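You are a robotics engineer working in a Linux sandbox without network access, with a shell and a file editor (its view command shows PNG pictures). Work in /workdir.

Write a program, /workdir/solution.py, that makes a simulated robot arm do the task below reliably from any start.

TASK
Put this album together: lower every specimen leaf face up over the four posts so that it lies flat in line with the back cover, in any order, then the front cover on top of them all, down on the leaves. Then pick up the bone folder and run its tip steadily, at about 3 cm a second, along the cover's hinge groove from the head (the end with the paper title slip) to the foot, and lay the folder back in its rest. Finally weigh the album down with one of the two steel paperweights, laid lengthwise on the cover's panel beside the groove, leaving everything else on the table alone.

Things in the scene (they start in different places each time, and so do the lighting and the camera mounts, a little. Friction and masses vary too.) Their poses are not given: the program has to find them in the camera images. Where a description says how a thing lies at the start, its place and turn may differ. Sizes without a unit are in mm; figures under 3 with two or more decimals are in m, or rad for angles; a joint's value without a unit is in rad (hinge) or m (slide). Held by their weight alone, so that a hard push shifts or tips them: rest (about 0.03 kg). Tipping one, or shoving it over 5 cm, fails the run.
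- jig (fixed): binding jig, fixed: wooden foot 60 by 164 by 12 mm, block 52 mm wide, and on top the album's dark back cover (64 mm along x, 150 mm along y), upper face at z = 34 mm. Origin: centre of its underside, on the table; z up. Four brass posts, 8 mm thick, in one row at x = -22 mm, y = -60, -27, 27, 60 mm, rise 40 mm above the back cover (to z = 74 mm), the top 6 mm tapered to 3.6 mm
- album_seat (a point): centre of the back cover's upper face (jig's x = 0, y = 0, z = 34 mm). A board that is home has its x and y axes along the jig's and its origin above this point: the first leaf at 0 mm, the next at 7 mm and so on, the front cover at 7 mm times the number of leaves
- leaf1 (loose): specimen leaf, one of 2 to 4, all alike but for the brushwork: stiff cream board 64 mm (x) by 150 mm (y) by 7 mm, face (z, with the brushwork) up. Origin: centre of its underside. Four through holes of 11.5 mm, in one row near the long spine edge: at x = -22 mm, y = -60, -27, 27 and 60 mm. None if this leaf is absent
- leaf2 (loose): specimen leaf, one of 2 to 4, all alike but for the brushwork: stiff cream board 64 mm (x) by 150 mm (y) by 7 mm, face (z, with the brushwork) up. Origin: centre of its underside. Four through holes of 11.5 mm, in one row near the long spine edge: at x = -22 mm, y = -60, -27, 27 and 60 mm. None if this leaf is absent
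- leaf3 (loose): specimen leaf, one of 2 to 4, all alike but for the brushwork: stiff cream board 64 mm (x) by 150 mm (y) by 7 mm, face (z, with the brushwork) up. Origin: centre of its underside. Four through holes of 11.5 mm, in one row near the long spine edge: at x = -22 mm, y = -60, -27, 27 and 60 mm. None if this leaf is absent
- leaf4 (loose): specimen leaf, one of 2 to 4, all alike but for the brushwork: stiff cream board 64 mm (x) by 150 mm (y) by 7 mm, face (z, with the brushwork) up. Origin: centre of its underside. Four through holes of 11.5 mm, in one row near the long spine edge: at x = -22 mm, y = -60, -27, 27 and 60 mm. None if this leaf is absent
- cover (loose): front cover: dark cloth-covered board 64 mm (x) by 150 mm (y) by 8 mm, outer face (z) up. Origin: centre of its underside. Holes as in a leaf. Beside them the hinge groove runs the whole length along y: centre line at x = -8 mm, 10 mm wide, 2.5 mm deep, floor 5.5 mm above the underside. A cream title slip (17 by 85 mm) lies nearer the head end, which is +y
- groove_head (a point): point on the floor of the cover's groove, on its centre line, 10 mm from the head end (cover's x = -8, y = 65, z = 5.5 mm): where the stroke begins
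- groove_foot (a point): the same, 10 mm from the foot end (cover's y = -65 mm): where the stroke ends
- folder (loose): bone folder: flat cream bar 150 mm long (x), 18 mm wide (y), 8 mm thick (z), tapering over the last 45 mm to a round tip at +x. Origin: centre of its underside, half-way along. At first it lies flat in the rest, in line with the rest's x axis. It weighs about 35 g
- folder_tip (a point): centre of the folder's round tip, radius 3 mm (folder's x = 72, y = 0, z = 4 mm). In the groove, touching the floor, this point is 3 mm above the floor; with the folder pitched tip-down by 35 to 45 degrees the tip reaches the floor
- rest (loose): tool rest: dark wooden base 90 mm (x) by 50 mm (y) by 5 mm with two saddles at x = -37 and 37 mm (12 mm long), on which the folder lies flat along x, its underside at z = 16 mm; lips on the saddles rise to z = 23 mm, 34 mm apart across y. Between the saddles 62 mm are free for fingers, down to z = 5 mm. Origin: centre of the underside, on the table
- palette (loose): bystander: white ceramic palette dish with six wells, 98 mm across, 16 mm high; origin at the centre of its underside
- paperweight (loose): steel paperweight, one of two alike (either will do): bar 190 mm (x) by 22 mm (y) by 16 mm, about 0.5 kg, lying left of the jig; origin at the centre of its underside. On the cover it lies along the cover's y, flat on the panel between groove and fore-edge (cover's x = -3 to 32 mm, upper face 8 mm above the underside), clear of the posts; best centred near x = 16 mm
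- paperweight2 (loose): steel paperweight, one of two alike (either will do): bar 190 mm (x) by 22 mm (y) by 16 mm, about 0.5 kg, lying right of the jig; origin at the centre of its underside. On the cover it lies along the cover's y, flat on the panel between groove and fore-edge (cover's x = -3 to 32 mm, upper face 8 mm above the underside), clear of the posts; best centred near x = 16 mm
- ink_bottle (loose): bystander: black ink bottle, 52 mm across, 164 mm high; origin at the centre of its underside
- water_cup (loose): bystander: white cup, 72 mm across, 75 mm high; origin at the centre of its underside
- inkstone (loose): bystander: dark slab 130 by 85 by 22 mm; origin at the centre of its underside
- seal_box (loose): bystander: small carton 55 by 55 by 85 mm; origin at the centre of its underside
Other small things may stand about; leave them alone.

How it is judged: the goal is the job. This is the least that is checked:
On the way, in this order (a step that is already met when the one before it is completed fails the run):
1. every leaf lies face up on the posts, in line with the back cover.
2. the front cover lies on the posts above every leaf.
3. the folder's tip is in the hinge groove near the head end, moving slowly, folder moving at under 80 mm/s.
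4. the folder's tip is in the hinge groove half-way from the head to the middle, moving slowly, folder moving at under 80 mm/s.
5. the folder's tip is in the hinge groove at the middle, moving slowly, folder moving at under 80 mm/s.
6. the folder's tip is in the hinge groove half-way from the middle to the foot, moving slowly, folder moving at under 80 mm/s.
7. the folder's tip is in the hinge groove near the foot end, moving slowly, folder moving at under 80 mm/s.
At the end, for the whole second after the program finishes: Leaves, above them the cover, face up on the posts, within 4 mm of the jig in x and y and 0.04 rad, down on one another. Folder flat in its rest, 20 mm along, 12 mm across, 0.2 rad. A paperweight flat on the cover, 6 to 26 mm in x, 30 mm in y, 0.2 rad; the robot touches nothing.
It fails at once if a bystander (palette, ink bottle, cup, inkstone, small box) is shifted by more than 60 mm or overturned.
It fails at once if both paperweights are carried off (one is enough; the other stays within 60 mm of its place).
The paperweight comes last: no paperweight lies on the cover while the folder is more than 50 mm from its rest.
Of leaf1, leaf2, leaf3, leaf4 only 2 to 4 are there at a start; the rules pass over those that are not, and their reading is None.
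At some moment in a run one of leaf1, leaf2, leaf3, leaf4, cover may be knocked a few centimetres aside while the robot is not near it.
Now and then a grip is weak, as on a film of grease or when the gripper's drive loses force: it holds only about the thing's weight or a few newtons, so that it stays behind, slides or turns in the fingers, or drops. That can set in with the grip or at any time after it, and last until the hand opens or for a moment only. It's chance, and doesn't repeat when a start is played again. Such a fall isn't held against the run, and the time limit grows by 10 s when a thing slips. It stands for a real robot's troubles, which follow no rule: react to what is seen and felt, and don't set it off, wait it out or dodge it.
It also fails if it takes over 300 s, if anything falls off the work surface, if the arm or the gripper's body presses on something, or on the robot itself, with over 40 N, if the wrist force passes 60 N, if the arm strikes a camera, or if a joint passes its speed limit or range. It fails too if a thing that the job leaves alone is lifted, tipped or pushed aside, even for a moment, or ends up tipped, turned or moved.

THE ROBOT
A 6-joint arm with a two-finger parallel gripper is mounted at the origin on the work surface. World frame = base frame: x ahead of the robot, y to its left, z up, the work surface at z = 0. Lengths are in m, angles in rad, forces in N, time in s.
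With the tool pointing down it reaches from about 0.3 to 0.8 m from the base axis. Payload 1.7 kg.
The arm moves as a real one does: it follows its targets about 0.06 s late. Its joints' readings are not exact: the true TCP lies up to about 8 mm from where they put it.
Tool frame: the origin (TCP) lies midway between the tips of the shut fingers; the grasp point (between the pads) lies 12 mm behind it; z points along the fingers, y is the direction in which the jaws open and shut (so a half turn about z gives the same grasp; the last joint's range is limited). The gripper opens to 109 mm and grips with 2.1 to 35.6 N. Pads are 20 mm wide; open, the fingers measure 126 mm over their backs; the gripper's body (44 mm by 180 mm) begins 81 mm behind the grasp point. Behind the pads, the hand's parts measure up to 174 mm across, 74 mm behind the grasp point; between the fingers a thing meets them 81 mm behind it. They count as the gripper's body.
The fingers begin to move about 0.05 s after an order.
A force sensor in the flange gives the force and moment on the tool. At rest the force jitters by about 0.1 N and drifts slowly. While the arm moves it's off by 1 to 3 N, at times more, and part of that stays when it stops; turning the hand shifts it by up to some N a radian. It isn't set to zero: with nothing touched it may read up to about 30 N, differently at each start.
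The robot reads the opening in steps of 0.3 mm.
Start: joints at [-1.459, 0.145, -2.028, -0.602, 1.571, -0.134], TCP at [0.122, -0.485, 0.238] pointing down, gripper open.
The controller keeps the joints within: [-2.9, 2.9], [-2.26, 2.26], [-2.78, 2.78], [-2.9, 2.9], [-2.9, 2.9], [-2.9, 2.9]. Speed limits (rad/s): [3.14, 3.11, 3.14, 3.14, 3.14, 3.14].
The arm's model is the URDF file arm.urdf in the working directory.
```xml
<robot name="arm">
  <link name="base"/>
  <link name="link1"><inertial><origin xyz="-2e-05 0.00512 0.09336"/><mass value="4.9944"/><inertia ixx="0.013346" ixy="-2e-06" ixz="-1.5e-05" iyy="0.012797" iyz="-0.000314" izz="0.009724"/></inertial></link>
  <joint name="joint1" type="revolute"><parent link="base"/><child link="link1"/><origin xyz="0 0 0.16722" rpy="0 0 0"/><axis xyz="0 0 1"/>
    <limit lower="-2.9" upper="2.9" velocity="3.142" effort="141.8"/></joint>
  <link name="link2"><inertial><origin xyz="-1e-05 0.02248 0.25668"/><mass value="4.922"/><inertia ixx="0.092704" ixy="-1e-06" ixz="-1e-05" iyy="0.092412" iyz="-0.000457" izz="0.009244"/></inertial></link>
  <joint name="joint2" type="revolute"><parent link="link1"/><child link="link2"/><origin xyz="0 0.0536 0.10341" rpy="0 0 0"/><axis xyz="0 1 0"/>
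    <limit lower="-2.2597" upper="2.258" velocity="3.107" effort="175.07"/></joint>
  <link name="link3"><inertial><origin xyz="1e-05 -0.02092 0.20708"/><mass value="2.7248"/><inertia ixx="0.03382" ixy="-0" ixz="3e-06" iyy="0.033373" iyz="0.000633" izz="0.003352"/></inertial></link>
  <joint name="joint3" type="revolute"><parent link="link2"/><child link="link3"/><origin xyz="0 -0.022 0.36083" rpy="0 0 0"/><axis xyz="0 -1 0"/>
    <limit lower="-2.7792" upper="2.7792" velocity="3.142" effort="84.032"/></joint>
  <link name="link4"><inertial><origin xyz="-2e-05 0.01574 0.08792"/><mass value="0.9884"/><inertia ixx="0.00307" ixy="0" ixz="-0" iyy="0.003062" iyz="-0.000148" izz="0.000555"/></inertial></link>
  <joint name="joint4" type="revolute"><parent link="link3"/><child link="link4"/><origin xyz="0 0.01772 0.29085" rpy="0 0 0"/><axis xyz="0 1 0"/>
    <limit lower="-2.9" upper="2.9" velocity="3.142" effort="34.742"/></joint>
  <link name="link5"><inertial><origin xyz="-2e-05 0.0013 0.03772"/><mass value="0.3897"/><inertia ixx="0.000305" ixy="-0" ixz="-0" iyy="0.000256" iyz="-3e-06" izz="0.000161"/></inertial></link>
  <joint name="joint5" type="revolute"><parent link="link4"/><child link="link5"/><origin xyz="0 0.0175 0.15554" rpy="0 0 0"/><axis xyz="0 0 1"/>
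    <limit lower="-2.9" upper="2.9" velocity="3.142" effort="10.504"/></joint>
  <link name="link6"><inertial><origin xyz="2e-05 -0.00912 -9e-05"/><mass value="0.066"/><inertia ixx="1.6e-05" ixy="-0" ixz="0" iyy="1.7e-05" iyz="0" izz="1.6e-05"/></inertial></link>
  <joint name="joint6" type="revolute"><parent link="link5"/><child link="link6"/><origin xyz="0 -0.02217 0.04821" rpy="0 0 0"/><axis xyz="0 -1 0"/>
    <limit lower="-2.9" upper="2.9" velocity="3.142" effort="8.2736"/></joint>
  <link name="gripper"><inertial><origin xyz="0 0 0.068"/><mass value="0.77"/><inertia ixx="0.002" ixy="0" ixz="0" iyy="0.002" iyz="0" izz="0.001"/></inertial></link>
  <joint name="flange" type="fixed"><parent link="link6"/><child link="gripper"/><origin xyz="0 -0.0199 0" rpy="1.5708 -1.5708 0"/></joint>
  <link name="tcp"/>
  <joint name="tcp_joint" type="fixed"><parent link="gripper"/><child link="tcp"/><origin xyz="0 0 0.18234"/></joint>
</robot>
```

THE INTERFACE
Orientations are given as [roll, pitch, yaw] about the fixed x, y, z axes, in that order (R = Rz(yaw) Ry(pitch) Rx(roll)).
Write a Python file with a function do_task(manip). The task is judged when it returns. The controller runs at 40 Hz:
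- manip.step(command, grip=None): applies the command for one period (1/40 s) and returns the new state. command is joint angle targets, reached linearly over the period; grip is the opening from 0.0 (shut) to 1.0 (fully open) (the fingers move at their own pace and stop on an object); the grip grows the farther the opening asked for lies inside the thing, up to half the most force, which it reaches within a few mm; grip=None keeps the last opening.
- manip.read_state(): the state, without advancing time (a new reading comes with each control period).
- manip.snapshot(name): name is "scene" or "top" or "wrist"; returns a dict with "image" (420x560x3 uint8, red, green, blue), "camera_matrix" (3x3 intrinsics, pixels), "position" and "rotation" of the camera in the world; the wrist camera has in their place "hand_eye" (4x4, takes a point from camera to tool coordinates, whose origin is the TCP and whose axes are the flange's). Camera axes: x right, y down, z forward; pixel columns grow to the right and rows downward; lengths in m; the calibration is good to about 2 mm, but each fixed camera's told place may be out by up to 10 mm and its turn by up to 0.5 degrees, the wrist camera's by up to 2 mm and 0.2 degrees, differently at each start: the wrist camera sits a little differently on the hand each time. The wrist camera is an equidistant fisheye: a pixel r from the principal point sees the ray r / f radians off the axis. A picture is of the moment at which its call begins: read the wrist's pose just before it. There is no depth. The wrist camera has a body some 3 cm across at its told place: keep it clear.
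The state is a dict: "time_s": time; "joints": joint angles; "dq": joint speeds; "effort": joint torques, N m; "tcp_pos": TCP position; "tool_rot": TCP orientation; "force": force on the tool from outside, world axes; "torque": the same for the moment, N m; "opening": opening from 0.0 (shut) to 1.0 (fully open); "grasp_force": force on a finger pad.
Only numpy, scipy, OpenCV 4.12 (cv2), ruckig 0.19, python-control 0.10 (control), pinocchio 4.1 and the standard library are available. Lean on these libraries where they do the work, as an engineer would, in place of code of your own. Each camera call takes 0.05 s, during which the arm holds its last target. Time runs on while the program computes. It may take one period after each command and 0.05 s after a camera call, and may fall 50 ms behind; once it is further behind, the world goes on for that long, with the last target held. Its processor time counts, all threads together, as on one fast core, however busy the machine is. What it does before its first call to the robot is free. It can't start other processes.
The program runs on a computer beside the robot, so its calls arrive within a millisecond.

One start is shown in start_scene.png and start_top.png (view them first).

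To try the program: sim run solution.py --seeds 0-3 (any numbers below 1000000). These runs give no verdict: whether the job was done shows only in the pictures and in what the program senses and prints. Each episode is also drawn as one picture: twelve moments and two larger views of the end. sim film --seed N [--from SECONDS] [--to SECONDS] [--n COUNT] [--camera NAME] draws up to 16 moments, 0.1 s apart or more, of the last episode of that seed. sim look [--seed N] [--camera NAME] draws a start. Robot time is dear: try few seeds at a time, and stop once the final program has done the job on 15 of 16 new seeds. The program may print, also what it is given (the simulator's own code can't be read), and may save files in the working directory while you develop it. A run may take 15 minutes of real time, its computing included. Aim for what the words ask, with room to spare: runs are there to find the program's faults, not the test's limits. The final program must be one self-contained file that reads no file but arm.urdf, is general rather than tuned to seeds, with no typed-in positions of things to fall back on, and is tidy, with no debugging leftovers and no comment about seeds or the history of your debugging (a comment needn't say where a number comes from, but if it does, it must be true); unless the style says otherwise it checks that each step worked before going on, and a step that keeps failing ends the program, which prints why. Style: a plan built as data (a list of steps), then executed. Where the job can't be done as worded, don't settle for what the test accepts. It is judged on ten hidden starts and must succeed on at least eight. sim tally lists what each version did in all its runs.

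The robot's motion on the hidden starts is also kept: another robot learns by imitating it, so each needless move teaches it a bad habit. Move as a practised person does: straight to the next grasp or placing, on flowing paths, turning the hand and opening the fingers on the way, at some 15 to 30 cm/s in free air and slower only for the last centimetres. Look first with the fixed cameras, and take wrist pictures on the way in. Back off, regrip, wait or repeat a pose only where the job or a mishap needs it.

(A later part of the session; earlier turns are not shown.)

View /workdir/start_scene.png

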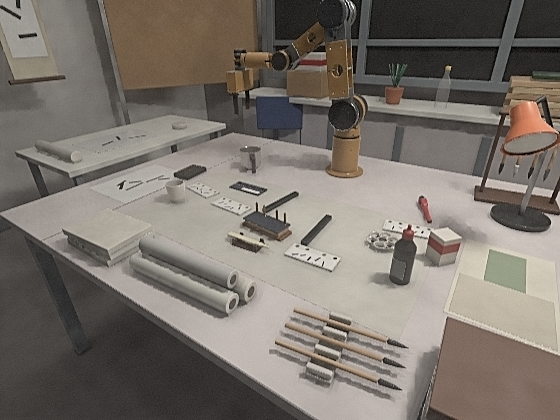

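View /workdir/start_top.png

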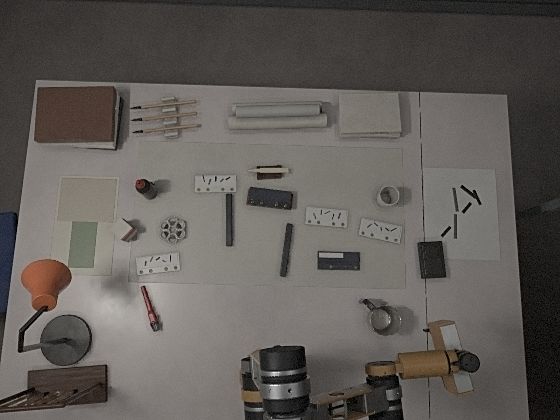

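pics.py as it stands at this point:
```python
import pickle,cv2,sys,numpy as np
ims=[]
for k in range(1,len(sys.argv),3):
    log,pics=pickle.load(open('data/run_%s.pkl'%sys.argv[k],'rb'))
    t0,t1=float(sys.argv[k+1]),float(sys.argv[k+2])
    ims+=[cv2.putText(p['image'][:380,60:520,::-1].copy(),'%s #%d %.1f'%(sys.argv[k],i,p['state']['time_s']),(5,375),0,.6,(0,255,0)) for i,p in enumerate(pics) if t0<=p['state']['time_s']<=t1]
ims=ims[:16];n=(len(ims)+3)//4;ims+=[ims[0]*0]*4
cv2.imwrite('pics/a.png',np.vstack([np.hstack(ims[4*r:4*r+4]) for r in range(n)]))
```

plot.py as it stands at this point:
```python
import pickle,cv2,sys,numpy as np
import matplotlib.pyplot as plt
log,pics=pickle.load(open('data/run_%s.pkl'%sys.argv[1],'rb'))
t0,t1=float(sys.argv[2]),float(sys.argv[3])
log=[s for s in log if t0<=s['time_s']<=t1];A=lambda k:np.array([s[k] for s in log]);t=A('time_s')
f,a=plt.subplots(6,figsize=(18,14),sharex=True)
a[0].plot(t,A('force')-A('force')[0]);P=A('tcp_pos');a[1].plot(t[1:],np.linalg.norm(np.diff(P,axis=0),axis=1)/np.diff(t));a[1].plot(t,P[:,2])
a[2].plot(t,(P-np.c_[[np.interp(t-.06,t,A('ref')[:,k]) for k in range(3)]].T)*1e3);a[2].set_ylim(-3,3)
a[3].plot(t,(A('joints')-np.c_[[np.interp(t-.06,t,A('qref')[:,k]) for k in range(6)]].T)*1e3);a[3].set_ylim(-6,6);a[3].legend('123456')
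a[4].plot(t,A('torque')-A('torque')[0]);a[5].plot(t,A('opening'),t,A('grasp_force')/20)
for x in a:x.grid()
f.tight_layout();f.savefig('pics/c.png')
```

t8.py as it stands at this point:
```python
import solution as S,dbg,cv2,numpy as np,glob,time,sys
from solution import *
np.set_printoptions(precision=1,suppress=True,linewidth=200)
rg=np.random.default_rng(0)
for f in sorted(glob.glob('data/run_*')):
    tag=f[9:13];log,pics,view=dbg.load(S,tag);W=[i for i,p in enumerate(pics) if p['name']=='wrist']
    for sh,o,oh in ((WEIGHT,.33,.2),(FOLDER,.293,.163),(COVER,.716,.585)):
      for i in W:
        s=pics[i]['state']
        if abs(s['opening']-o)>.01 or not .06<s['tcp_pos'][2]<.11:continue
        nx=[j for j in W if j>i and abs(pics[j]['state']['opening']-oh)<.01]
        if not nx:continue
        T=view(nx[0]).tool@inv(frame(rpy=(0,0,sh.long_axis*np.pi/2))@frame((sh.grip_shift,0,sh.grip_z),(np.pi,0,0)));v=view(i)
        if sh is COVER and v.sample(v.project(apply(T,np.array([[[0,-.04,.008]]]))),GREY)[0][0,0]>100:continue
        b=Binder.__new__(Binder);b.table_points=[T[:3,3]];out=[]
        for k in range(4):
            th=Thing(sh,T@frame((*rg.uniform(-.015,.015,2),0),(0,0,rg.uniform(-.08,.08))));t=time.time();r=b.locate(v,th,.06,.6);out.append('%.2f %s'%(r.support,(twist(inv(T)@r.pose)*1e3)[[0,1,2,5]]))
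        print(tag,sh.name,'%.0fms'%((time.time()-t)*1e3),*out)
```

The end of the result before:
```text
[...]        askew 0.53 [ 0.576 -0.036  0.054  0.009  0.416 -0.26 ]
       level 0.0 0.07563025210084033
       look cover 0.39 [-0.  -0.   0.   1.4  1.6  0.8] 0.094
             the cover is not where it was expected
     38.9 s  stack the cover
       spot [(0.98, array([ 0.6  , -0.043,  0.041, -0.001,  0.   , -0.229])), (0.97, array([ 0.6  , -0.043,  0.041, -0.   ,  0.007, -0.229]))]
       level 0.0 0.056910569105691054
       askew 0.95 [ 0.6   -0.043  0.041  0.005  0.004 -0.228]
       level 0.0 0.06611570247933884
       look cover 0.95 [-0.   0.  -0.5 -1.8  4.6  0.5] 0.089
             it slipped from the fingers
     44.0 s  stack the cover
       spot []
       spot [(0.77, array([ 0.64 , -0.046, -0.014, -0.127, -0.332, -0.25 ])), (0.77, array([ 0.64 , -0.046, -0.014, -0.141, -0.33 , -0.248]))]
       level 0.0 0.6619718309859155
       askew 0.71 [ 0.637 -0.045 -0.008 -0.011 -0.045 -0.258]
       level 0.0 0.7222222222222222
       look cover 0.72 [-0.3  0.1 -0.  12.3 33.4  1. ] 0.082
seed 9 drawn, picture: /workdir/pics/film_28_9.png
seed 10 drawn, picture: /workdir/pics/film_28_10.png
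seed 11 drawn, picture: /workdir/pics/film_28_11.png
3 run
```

```bash
cd /workdir; python3 pics.py 9282 17 30 7165 46 56; sim film --seed 11 --from 36 --to 47.8 --n 16 --camera wrist
```

View /workdir/pics/a.png

View /workdir/pics/film_28_11.png

```text
picture: /workdir/pics/part_1_11.png
```

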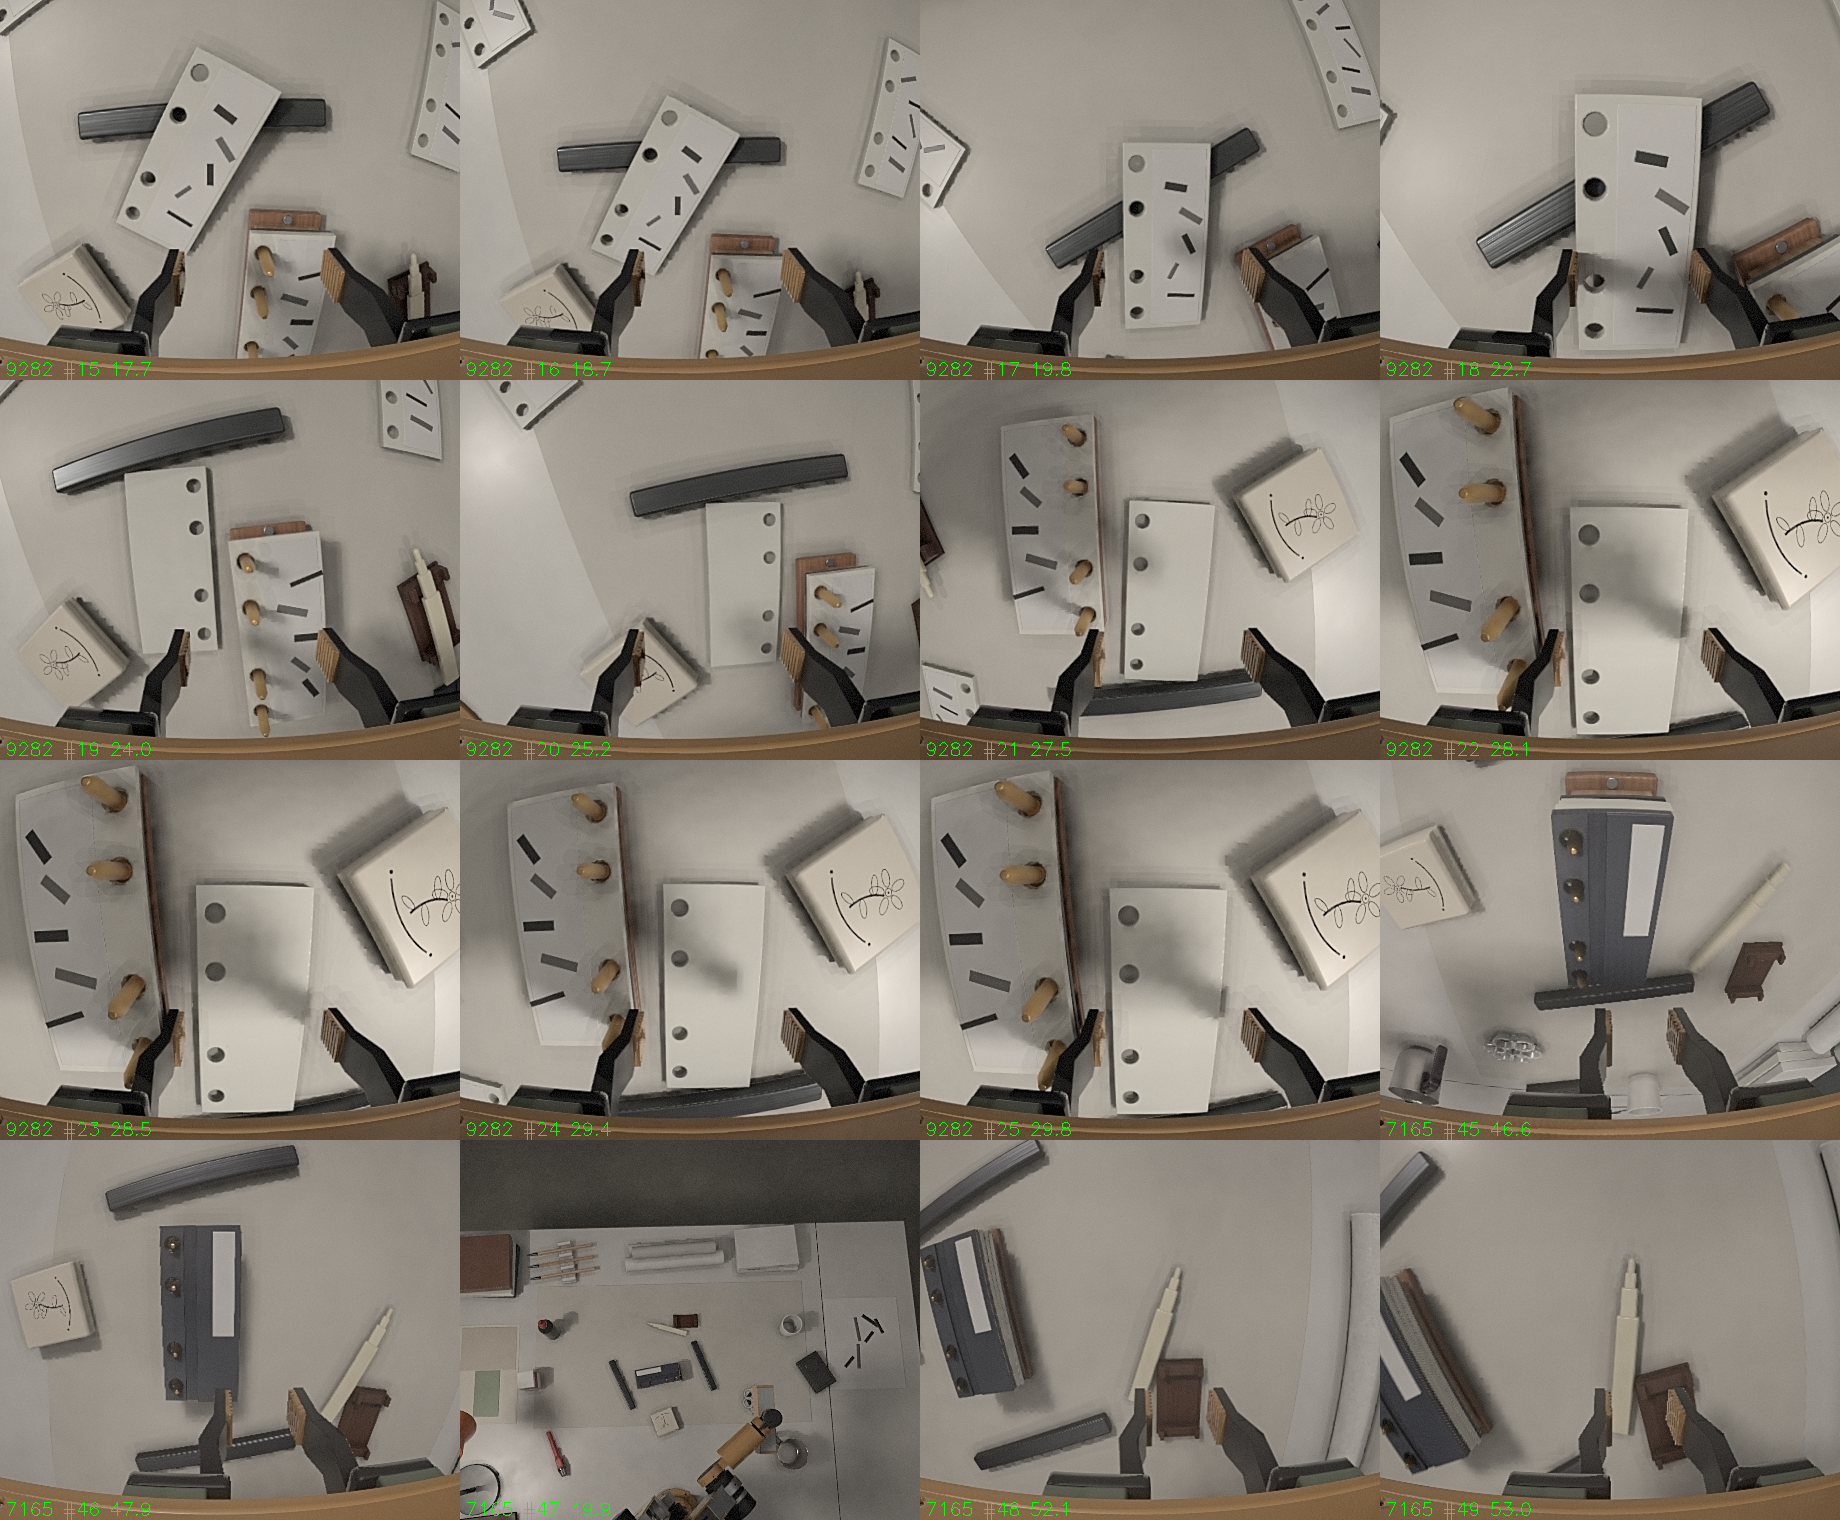

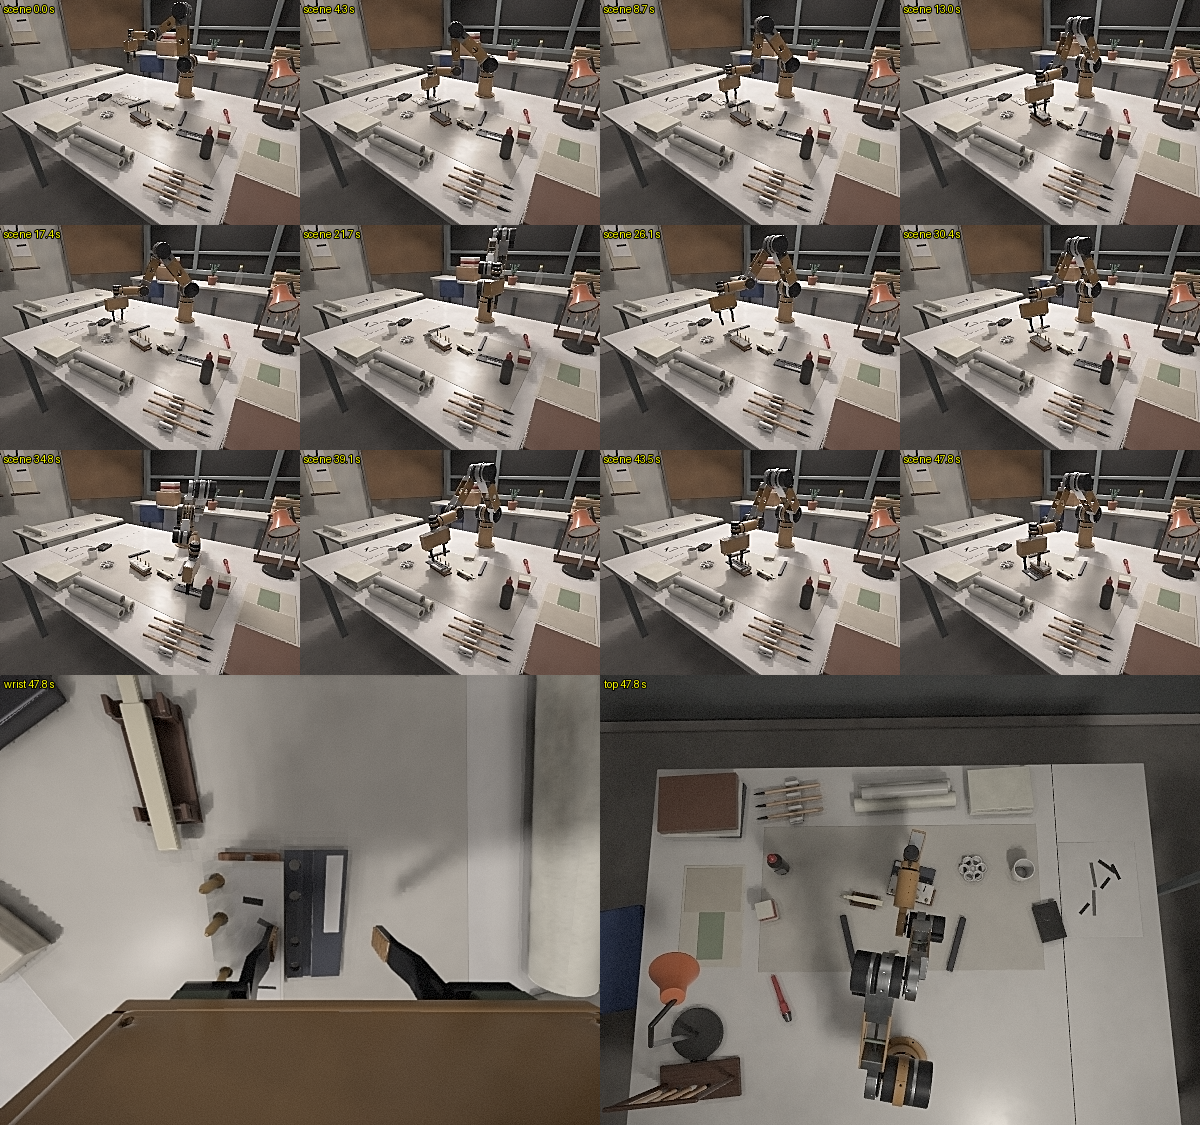

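```bash
cd /workdir; cat > tips.py <<'E'
import pickle,cv2,sys,glob,os,numpy as np
ims=[]
fs=sorted(glob.glob('data/run_*'),key=os.path.getmtime)[-int(sys.argv[1]):]
for f in fs:
    log,pics=pickle.load(open(f,'rb'))
    P=[p for p in pics if p['name']=='wrist' and abs(p['state']['tool_rot'][1])>.6 and .14<p['state']['opening']<.18 and np.abs(p['state']['dq']).max()<.05]
    if not P:continue
    t=P[-1]['state']['time_s'];F=lambda a,b:np.mean([s['force'][2] for s in log if t+a<s['time_s']<t+b])
    im=cv2.convertScaleAbs(cv2.resize(P[-1]['image'][60:150,285:365,::-1],None,fx=4,fy=4,interpolation=cv2.INTER_CUBIC),alpha=1.7)
    ims.append(cv2.putText(im,f[9:13],(5,20),0,.6,(0,255,0)));print(f[9:13],np.round([F(a,a+.5)-F(.1,.3) for a in np.arange(-4.5,0,.5)],1))
n=(len(ims)+5)//6;ims+=[ims[0]*0]*6
cv2.imwrite('pics/a.png',np.vstack([np.hstack(ims[6*r:6*r+6]) for r in range(n)]))
E
python3 tips.py 20; python3 plot.py 6827 34.5 49
```

View /workdir/pics/a.png

View /workdir/pics/c.png

```text
1944 [0.8 0.5 0.4 0.6 0.4 0.6 0.5 0.3 0.3]
7413 [0.3 0.8 1.1 0.8 0.8 0.9 1.  1.1 1. ]
2415 [-0.4  0.7  0.7  0.3  0.6  0.6  0.5  0.7  0.9]
7715 [-1.5 -0.8 -0.7 -0.4 -0.4 -0.5 -0.1  0.1  0.3]
6772 [0.5 1.  1.1 1.3 1.5 1.7 1.4 1.4 1.5]
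6176 [-0.   0.1  0.4  0.7  1.   0.6  0.3  0.7  0.8]
1694 [ 0.9 -0.2  1.4  1.4  1.7  1.6  1.6  1.9  1.4]
5319 [0.3 0.3 0.7 0.8 0.6 1.3 1.  1.3 1.1]
6827 [0.5 1.  0.7 0.8 1.  1.2 0.8 0.9 1. ]
7165 [-0.   0.3  0.4  0.2  0.4  0.4  0.8  1.   0.8]
```

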